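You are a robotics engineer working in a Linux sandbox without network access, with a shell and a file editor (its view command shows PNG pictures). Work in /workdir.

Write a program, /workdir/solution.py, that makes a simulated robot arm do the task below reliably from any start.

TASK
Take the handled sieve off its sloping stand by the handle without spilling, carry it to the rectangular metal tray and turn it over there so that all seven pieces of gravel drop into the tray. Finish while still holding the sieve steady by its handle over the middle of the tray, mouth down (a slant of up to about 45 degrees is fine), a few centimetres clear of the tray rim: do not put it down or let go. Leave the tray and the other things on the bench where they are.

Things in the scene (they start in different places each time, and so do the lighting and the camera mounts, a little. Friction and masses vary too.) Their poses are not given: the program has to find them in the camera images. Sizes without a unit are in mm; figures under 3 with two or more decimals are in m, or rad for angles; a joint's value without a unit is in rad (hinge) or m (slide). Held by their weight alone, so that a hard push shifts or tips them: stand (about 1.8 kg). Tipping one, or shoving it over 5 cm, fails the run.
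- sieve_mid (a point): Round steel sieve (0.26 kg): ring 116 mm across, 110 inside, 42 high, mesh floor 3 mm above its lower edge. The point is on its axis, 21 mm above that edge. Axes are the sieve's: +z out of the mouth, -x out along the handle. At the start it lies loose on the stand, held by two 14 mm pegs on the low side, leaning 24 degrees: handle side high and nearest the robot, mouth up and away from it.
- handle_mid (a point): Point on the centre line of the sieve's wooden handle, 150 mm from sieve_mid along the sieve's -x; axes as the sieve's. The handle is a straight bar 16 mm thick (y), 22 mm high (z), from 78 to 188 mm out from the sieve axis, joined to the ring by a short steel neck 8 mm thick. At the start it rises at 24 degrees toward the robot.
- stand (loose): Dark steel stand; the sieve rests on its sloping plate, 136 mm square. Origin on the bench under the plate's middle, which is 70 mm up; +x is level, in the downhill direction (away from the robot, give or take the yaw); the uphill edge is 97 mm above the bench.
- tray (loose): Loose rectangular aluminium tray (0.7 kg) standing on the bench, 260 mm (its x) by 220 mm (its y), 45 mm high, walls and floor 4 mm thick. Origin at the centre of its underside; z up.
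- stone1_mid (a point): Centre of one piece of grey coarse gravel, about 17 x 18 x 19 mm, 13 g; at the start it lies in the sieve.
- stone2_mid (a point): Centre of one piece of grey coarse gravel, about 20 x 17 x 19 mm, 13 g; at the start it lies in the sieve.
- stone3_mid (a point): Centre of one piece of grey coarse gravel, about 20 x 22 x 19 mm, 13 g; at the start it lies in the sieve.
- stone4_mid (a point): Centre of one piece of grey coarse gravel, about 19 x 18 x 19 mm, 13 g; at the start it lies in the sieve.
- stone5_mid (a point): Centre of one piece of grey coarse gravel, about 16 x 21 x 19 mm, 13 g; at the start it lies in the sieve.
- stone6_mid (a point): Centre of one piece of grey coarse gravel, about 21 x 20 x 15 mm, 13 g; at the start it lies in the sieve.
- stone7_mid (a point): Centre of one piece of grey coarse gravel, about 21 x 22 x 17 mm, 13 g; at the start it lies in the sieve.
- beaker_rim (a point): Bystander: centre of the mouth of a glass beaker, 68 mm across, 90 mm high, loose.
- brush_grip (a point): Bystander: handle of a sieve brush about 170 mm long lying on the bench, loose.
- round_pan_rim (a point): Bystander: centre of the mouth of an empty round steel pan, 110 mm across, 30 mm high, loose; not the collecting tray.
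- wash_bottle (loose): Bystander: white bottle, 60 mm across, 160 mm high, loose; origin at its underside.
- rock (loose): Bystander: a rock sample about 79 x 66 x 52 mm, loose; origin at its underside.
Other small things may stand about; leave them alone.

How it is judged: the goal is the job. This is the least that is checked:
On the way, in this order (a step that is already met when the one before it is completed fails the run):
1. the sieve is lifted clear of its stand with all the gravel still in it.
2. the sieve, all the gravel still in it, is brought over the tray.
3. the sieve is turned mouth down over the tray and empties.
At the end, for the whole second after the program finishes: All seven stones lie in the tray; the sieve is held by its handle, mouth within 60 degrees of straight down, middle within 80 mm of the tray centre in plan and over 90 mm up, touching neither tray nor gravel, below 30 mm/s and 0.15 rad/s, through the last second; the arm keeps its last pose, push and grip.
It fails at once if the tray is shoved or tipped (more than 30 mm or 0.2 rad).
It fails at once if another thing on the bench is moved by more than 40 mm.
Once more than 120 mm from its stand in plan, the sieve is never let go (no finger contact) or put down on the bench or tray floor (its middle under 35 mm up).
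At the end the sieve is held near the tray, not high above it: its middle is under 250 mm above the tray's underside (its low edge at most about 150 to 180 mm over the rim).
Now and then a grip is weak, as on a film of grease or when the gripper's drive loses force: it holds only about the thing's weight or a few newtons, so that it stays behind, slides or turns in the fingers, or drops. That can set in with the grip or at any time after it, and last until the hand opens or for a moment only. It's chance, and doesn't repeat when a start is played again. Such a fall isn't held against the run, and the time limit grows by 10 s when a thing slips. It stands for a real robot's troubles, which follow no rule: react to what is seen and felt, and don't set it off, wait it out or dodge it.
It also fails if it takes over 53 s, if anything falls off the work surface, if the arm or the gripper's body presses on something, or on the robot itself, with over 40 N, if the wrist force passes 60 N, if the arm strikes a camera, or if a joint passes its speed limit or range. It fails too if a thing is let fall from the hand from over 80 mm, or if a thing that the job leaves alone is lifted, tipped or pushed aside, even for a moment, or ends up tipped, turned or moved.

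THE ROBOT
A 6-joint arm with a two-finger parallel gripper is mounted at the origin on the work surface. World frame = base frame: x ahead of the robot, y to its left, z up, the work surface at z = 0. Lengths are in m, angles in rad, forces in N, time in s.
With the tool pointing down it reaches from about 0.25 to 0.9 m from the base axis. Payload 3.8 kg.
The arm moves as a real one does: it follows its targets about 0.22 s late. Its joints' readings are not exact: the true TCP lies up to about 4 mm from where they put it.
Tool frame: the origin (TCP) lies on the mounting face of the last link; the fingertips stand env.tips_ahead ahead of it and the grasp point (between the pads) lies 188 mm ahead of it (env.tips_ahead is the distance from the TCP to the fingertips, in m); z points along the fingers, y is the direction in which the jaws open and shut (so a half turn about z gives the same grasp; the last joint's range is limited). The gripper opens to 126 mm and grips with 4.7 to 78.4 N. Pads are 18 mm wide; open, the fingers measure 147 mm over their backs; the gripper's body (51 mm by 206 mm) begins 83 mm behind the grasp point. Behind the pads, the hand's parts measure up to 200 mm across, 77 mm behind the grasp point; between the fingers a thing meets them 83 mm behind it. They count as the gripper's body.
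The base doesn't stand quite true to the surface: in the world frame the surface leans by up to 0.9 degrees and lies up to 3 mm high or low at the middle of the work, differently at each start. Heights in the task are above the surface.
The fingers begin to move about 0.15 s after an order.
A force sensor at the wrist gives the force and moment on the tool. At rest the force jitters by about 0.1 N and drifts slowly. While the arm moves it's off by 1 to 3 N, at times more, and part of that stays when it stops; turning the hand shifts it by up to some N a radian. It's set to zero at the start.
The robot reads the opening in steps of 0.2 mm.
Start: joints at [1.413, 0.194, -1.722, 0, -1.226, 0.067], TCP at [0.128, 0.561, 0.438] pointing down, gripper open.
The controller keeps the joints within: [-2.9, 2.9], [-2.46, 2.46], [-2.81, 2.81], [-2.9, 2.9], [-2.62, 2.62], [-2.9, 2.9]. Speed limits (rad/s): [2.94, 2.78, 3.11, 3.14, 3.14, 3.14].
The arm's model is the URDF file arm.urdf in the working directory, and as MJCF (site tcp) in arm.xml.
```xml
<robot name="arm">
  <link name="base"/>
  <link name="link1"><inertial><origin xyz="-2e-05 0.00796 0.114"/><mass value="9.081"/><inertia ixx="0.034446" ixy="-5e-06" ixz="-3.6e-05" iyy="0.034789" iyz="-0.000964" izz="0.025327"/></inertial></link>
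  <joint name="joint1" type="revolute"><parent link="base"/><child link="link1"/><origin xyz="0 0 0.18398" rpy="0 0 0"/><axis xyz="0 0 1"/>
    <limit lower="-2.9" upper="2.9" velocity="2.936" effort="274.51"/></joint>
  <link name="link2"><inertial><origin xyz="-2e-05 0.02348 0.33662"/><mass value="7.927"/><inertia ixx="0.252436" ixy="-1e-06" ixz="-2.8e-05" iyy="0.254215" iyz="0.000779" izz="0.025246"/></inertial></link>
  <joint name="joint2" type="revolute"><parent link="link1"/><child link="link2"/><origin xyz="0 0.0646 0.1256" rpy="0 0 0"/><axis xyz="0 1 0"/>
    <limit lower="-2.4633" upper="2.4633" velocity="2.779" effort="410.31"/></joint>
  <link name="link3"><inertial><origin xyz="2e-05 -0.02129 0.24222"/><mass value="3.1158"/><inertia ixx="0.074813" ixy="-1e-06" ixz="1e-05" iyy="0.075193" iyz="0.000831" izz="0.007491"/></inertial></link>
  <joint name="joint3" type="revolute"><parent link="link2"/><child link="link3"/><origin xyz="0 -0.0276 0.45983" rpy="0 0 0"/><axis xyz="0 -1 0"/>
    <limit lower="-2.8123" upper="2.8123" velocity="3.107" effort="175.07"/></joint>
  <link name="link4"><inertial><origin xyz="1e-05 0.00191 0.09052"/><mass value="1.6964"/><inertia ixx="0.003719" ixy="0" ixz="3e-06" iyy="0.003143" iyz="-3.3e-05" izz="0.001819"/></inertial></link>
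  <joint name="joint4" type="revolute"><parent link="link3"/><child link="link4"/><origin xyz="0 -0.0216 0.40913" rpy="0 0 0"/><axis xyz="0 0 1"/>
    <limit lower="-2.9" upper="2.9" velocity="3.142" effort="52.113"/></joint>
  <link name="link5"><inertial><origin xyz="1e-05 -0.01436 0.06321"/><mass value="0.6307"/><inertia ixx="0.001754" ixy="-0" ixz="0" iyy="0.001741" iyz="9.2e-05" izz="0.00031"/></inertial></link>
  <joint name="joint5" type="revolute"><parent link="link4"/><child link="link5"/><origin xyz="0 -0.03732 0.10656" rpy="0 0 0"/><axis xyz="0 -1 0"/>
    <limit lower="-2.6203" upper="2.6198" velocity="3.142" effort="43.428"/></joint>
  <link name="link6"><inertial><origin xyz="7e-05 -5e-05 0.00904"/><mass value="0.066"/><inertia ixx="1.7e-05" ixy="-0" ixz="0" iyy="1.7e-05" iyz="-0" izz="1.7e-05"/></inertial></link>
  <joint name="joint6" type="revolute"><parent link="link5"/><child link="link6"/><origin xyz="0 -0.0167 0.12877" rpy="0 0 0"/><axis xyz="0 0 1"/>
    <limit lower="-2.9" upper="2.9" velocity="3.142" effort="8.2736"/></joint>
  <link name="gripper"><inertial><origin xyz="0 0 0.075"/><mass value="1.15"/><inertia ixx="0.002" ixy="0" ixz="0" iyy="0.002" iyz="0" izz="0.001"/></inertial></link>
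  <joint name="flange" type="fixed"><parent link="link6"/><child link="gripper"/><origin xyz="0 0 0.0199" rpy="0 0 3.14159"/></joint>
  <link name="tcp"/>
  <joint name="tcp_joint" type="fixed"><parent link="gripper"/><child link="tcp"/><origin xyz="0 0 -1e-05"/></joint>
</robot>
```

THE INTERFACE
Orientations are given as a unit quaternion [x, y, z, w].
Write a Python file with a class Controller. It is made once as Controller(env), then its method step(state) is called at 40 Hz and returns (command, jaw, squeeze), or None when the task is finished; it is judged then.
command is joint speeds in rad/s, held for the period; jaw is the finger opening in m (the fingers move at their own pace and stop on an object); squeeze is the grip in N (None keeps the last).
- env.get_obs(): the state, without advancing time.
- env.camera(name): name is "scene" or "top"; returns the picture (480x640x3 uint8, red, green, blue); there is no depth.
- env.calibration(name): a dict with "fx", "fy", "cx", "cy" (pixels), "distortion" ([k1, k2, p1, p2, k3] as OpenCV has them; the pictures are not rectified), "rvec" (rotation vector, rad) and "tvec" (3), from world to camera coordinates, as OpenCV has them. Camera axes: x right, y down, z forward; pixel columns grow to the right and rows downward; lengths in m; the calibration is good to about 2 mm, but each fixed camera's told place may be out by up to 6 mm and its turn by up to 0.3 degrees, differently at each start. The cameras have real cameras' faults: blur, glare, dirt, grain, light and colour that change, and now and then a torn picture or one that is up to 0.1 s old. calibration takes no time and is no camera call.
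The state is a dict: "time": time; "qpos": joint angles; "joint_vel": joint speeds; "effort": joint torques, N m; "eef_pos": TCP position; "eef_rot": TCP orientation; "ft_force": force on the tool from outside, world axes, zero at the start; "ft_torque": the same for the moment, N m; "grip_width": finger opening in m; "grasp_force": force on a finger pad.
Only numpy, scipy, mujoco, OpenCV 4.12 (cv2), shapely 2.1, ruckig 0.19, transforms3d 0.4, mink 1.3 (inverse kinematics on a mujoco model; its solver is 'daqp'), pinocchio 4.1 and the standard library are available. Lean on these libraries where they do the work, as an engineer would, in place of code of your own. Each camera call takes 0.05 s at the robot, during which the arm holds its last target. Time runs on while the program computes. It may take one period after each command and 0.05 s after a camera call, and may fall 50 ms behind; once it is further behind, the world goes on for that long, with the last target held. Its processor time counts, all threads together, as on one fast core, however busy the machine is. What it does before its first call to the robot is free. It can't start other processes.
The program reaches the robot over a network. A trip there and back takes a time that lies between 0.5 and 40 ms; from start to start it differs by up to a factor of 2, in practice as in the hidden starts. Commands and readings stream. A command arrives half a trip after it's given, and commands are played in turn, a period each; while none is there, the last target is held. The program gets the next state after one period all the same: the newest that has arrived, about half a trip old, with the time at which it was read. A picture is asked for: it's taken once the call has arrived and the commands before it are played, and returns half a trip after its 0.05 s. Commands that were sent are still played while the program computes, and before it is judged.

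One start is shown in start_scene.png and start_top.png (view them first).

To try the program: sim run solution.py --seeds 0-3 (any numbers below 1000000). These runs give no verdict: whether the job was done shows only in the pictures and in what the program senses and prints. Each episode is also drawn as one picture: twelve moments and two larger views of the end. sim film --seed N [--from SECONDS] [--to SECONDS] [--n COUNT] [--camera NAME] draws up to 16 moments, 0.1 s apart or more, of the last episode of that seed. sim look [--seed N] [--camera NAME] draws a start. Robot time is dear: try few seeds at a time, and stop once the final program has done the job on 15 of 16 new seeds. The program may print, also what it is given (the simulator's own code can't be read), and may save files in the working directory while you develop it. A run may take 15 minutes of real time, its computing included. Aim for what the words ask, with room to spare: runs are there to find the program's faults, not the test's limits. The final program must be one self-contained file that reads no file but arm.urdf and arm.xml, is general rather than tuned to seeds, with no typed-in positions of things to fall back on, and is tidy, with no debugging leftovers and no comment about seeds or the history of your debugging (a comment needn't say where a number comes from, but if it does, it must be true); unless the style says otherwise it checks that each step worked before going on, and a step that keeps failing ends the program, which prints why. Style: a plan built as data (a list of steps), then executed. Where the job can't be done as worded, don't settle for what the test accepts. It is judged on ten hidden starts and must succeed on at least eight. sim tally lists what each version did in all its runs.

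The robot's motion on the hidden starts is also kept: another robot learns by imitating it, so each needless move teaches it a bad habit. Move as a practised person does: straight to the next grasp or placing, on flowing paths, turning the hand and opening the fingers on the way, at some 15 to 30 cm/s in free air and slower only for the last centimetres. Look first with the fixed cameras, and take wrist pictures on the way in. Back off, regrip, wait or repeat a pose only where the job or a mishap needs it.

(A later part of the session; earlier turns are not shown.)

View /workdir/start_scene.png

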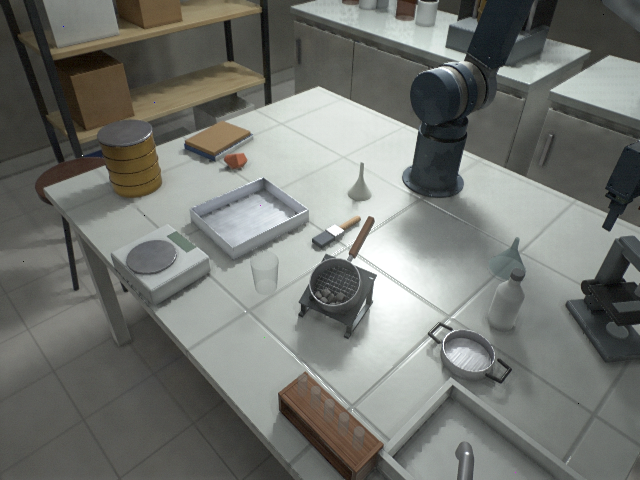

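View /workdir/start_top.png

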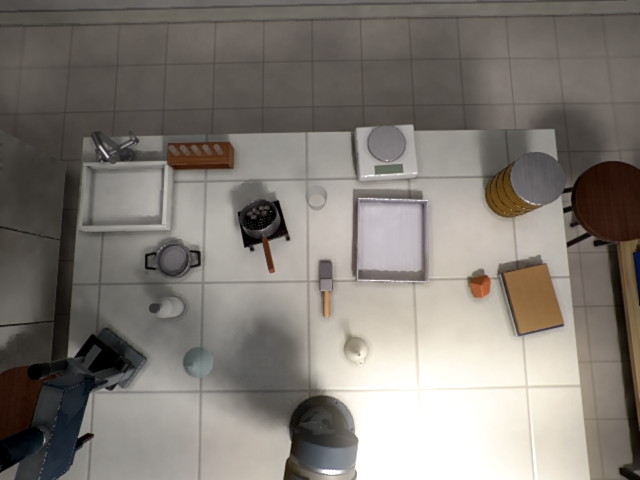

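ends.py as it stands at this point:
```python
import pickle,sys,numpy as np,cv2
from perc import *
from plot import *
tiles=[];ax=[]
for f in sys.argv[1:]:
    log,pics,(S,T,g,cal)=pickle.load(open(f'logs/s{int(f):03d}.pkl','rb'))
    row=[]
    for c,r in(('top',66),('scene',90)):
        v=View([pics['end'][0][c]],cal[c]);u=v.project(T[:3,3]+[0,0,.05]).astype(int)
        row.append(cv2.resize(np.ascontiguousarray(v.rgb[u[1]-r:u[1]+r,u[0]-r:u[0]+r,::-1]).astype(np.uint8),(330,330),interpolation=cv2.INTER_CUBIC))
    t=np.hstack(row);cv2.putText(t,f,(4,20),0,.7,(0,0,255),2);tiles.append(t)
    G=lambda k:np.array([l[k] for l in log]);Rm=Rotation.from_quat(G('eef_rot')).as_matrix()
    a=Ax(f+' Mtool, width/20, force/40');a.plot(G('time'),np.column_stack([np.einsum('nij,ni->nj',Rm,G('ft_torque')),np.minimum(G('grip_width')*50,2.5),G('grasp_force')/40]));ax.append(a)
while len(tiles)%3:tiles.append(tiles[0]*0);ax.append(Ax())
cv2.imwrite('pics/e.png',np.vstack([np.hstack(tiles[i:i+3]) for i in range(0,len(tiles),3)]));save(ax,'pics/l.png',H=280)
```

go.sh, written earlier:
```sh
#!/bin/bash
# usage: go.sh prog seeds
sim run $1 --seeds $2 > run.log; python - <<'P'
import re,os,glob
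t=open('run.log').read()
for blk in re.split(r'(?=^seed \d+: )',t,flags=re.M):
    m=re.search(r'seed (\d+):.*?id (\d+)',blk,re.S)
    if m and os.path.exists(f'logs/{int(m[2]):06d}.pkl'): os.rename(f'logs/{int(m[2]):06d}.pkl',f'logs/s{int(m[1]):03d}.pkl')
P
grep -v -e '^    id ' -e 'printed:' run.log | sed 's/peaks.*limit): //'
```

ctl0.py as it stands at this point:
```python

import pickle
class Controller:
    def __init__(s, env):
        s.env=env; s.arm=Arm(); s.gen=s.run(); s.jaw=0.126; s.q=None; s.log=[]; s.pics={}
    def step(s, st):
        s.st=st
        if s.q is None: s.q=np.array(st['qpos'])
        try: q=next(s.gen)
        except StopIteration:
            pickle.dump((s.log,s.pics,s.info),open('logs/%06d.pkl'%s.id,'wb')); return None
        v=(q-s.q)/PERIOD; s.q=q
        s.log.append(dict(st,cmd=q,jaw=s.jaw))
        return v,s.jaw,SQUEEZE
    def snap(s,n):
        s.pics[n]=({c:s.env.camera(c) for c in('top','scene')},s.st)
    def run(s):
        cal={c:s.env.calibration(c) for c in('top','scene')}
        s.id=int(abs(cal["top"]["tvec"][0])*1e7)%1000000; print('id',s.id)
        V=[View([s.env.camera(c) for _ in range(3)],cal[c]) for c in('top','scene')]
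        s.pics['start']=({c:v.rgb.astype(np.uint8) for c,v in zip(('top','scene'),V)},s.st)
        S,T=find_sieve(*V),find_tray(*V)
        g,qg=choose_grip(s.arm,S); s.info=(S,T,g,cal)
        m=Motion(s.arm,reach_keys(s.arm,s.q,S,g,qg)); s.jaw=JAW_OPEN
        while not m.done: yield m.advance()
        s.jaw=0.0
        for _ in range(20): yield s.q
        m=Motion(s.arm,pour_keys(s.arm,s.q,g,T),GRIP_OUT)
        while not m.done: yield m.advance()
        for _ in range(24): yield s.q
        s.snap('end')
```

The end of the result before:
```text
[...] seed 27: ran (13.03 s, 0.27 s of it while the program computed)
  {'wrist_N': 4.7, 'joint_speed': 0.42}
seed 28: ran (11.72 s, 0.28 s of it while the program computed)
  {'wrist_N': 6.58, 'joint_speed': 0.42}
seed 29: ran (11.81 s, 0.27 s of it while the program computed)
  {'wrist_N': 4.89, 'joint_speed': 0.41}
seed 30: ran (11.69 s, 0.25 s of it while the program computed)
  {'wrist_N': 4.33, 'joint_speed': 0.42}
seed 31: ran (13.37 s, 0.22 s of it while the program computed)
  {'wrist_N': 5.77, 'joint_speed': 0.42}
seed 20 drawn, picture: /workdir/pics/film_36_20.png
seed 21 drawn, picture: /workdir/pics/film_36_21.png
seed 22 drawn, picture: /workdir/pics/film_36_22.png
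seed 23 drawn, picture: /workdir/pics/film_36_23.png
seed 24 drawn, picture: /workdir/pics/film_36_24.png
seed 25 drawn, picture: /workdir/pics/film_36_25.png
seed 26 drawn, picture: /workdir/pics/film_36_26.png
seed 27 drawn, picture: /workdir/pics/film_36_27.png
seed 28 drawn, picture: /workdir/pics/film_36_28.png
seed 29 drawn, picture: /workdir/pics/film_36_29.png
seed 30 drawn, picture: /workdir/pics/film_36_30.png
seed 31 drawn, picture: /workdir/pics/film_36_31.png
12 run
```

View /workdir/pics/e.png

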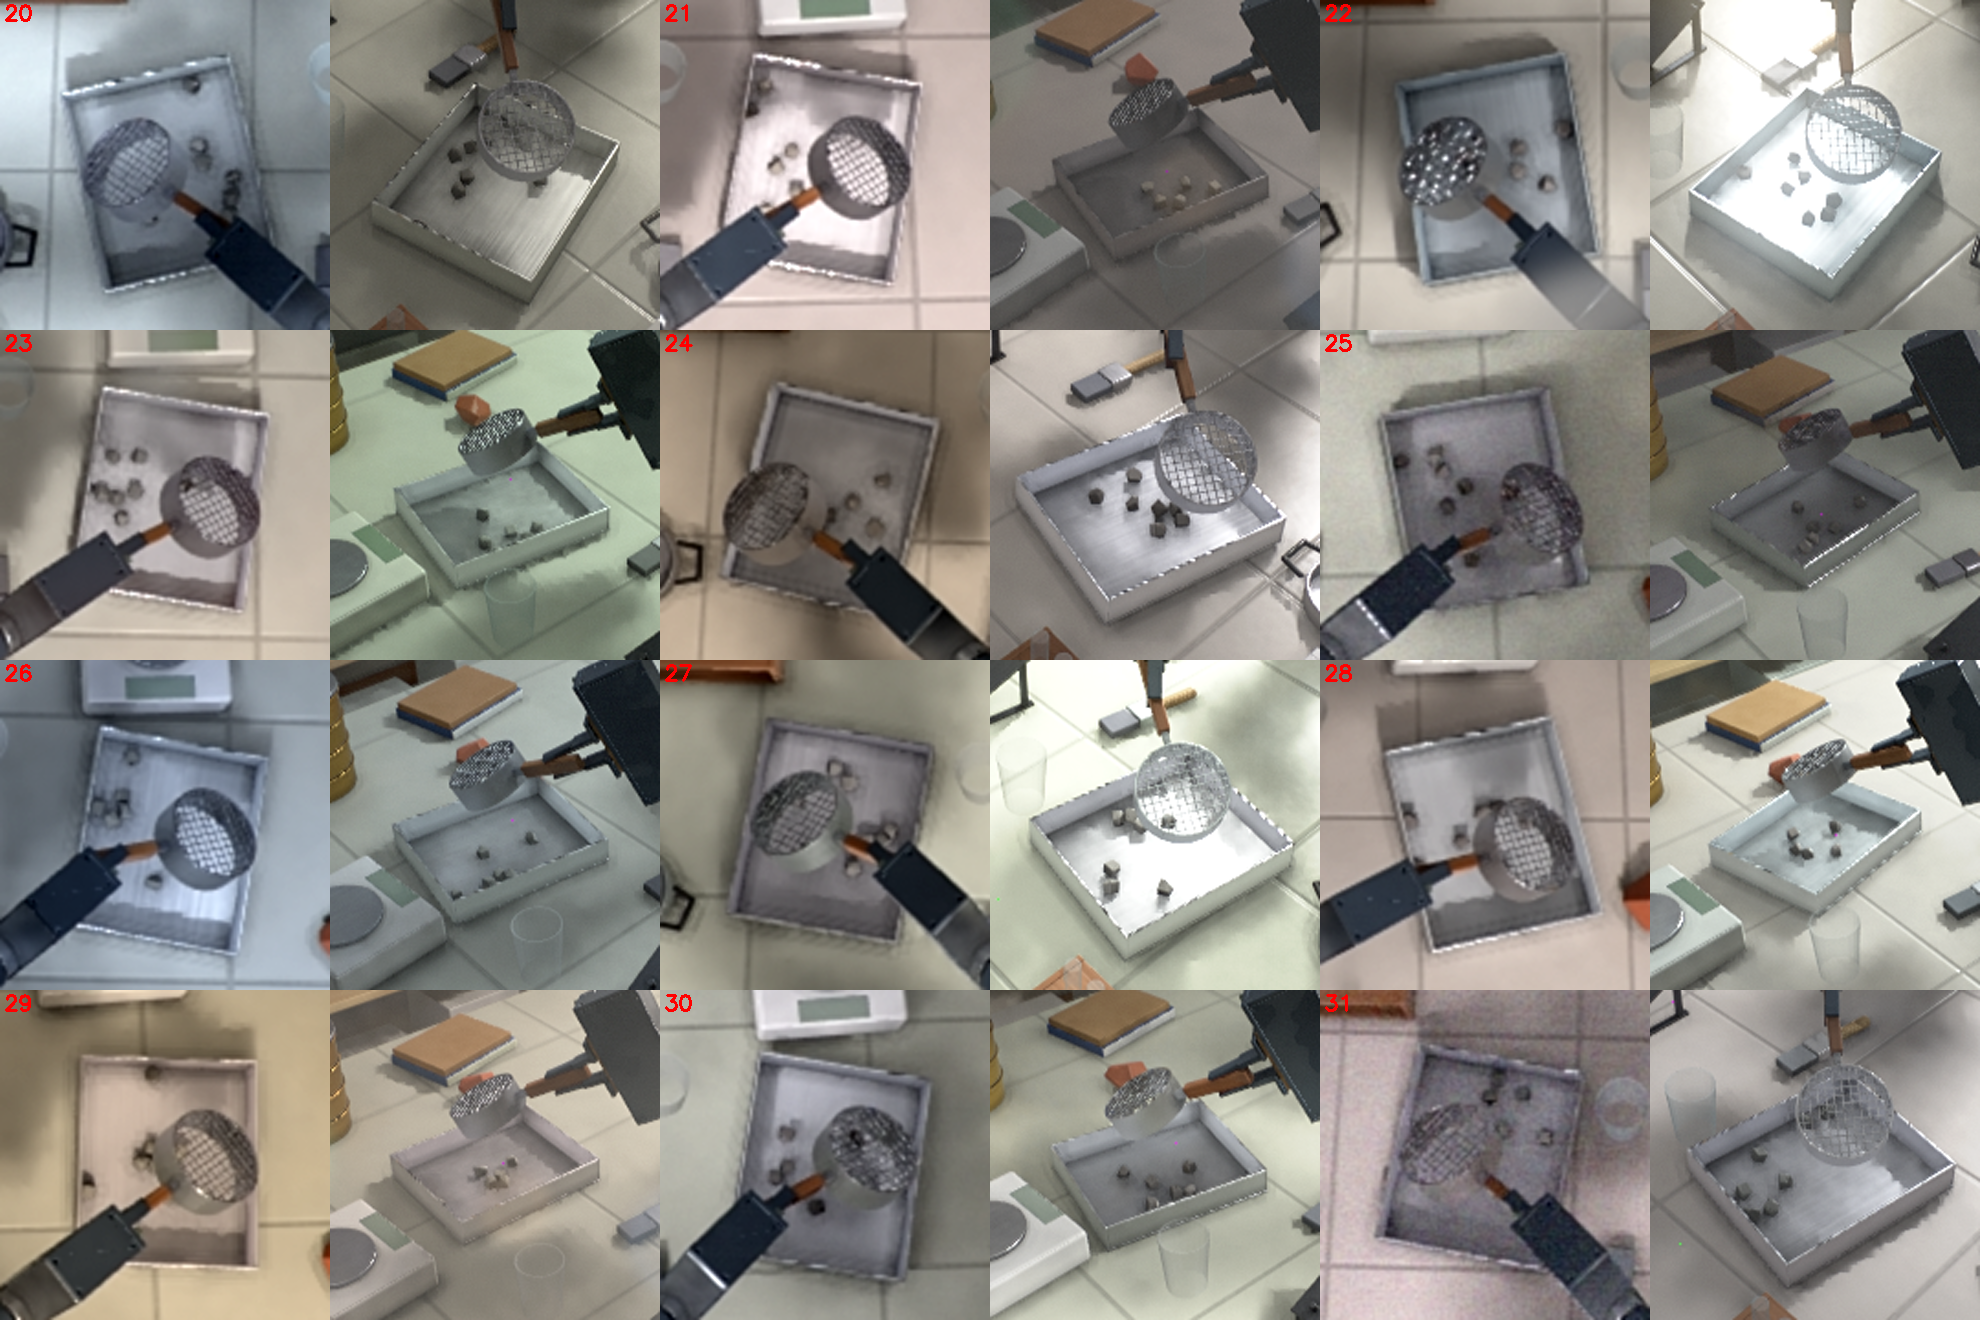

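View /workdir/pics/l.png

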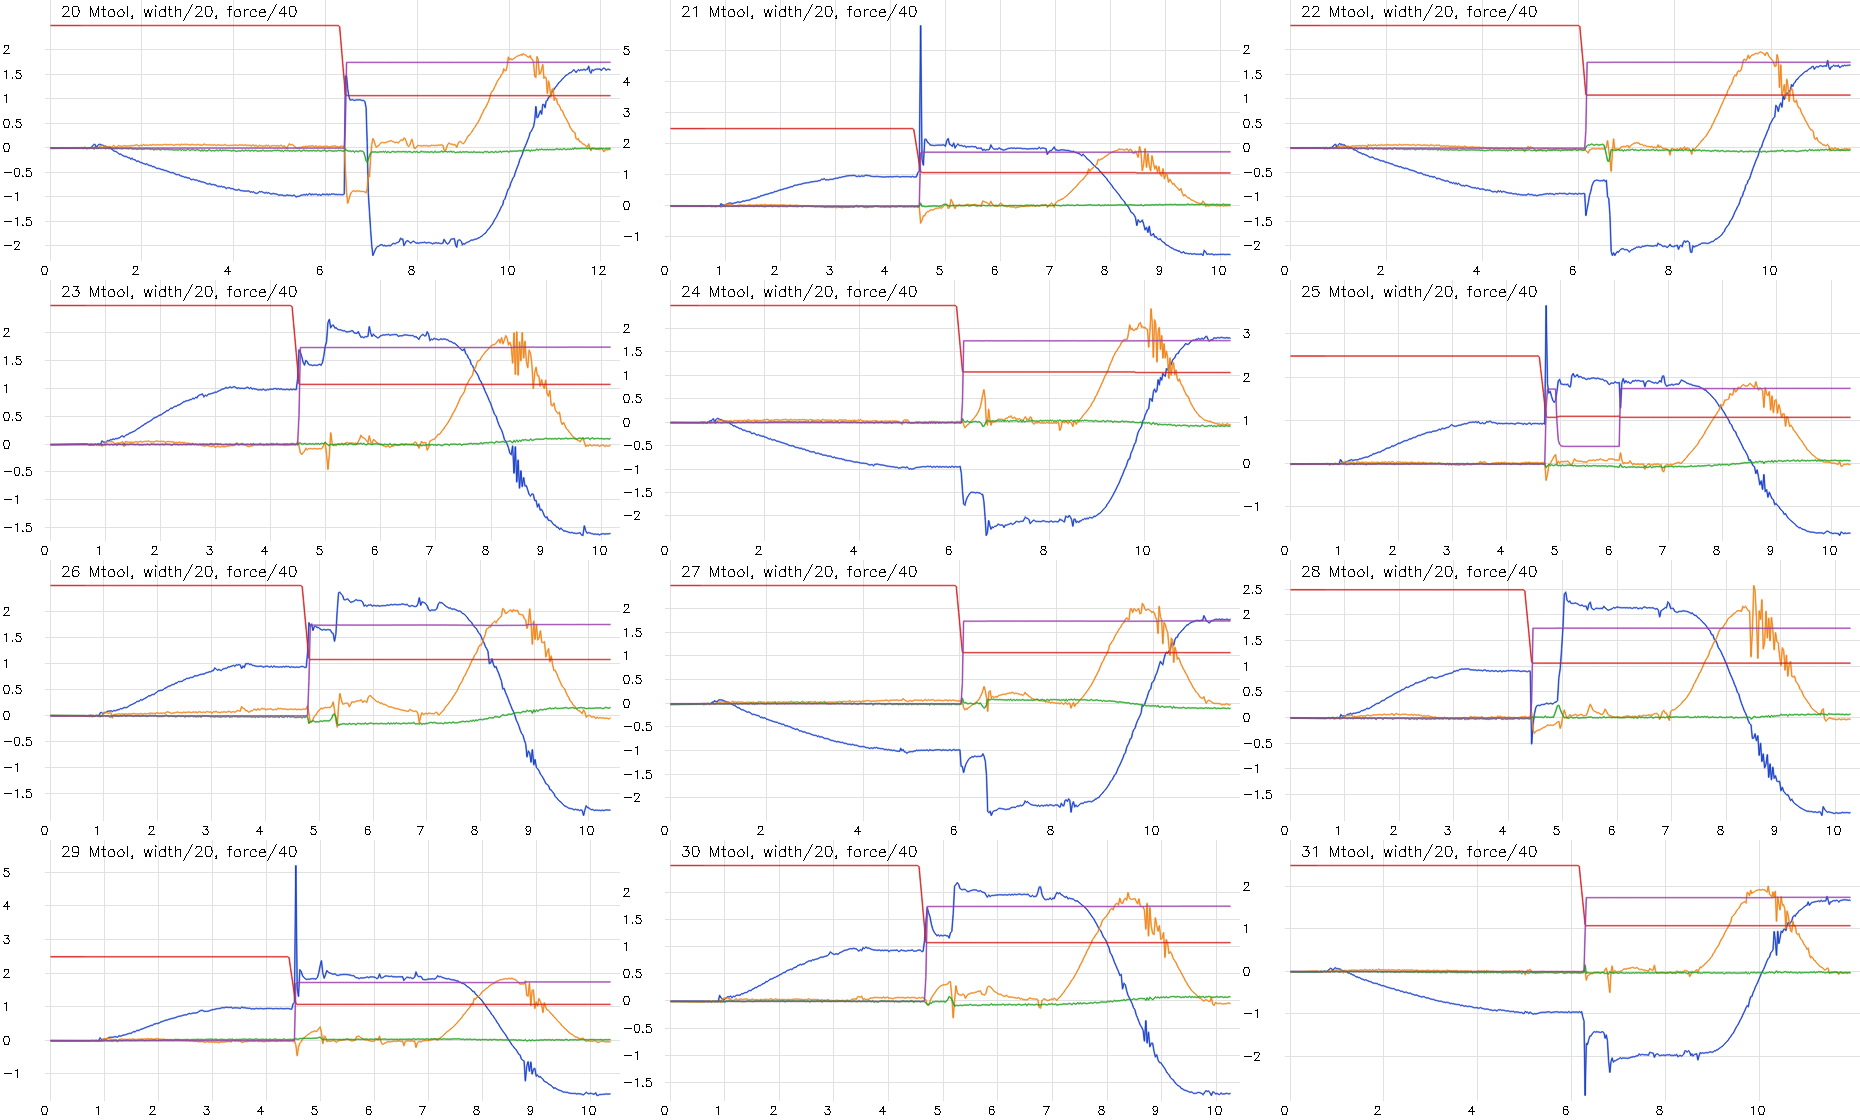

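```bash
cd /workdir; python - <<'E'
import pickle,numpy as np
log,_,_=pickle.load(open('logs/s025.pkl','rb'))
for l in log:
    if 4.6<l['time']<5.3 or 6.0<l['time']<6.25: print('%.3f %.4f %.2f'%(l['time'],l['grip_width'],l['grasp_force']),np.round(l['ft_torque'],2))
E
(cat perc.py; tail -n +2 mot.py; sed 's/return v,s.jaw,SQUEEZE/s.n=getattr(s,"n",0)+(s.jaw==0); return v,s.jaw,(SQUEEZE if s.n<65 else 4.7)/' ctl0.py) > devw.py; cp logs/s025.pkl logs/keep25.pkl; ./go.sh devw.py 26-27; python ends.py 26 27; sim film --seed 27 --from 7.5 --to 12 --n 16
```

View /workdir/pics/l.png

View /workdir/pics/e.png

```text
4.625 0.0439 0.00 [ 0.16  0.93 -0.01]
4.650 0.0384 0.00 [ 0.15  0.91 -0.01]
4.675 0.0329 0.00 [ 0.15  0.93 -0.  ]
4.700 0.0274 0.00 [ 0.15  0.91 -0.01]
4.725 0.0221 51.62 [ 0.32  3.65 -0.44]
4.750 0.0216 69.41 [ 0.15  1.85 -0.26]
4.775 0.0216 69.39 [ 0.22  1.63 -0.08]
4.800 0.0216 69.39 [ 0.22  1.67 -0.04]
4.825 0.0216 69.39 [0.25 1.54 0.02]
4.850 0.0216 69.39 [0.24 1.45 0.08]
4.875 0.0216 69.39 [0.26 1.41 0.13]
4.900 0.0216 69.39 [0.29 1.45 0.16]
4.925 0.0219 39.33 [ 0.23  1.66 -0.05]
4.950 0.0219 22.05 [0.28 1.91 0.01]
4.975 0.0221 18.09 [ 0.28  1.94 -0.03]
5.000 0.0221 16.89 [ 0.26  1.83 -0.  ]
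5.025 0.0221 16.51 [ 0.28  1.83 -0.  ]
5.050 0.0221 16.37 [0.26 1.82 0.  ]
5.075 0.0221 16.33 [0.27 1.83 0.01]
5.100 0.0221 16.31 [0.27 1.82 0.  ]
5.125 0.0221 16.31 [0.28 1.83 0.  ]
5.150 0.0221 16.29 [ 0.26  1.77 -0.02]
5.175 0.0221 16.30 [ 0.23  1.77 -0.08]
5.200 0.0221 16.30 [ 0.26  2.02 -0.09]
5.225 0.0221 16.30 [ 0.28  2.08 -0.02]
5.250 0.0221 16.30 [0.31 2.   0.04]
5.275 0.0221 16.30 [0.29 2.01 0.  ]
6.025 0.0221 16.30 [0.41 1.84 0.06]
6.050 0.0221 16.30 [0.42 1.84 0.07]
6.075 0.0221 16.30 [0.43 1.84 0.07]
6.100 0.0216 69.84 [0.43 1.24 0.21]
6.125 0.0216 69.85 [0.47 1.83 0.07]
6.150 0.0216 69.85 [ 0.47  1.92 -0.01]
6.175 0.0216 69.85 [0.48 1.81 0.01]
6.200 0.0216 69.85 [0.5  1.86 0.02]
6.225 0.0216 69.85 [0.51 1.82 0.02]
seed 26: ran (11.82 s, 0.24 s of it while the program computed)
  {'wrist_N': 5.09, 'joint_speed': 0.42}
seed 27: ran (13.02 s, 0.26 s of it while the program computed)
  {'wrist_N': 12.24, 'joint_speed': 0.42}
seed 26 drawn, picture: /workdir/pics/film_38_26.png
seed 27 drawn, picture: /workdir/pics/film_38_27.png
2 run
picture: /workdir/pics/part_0_27.png
```

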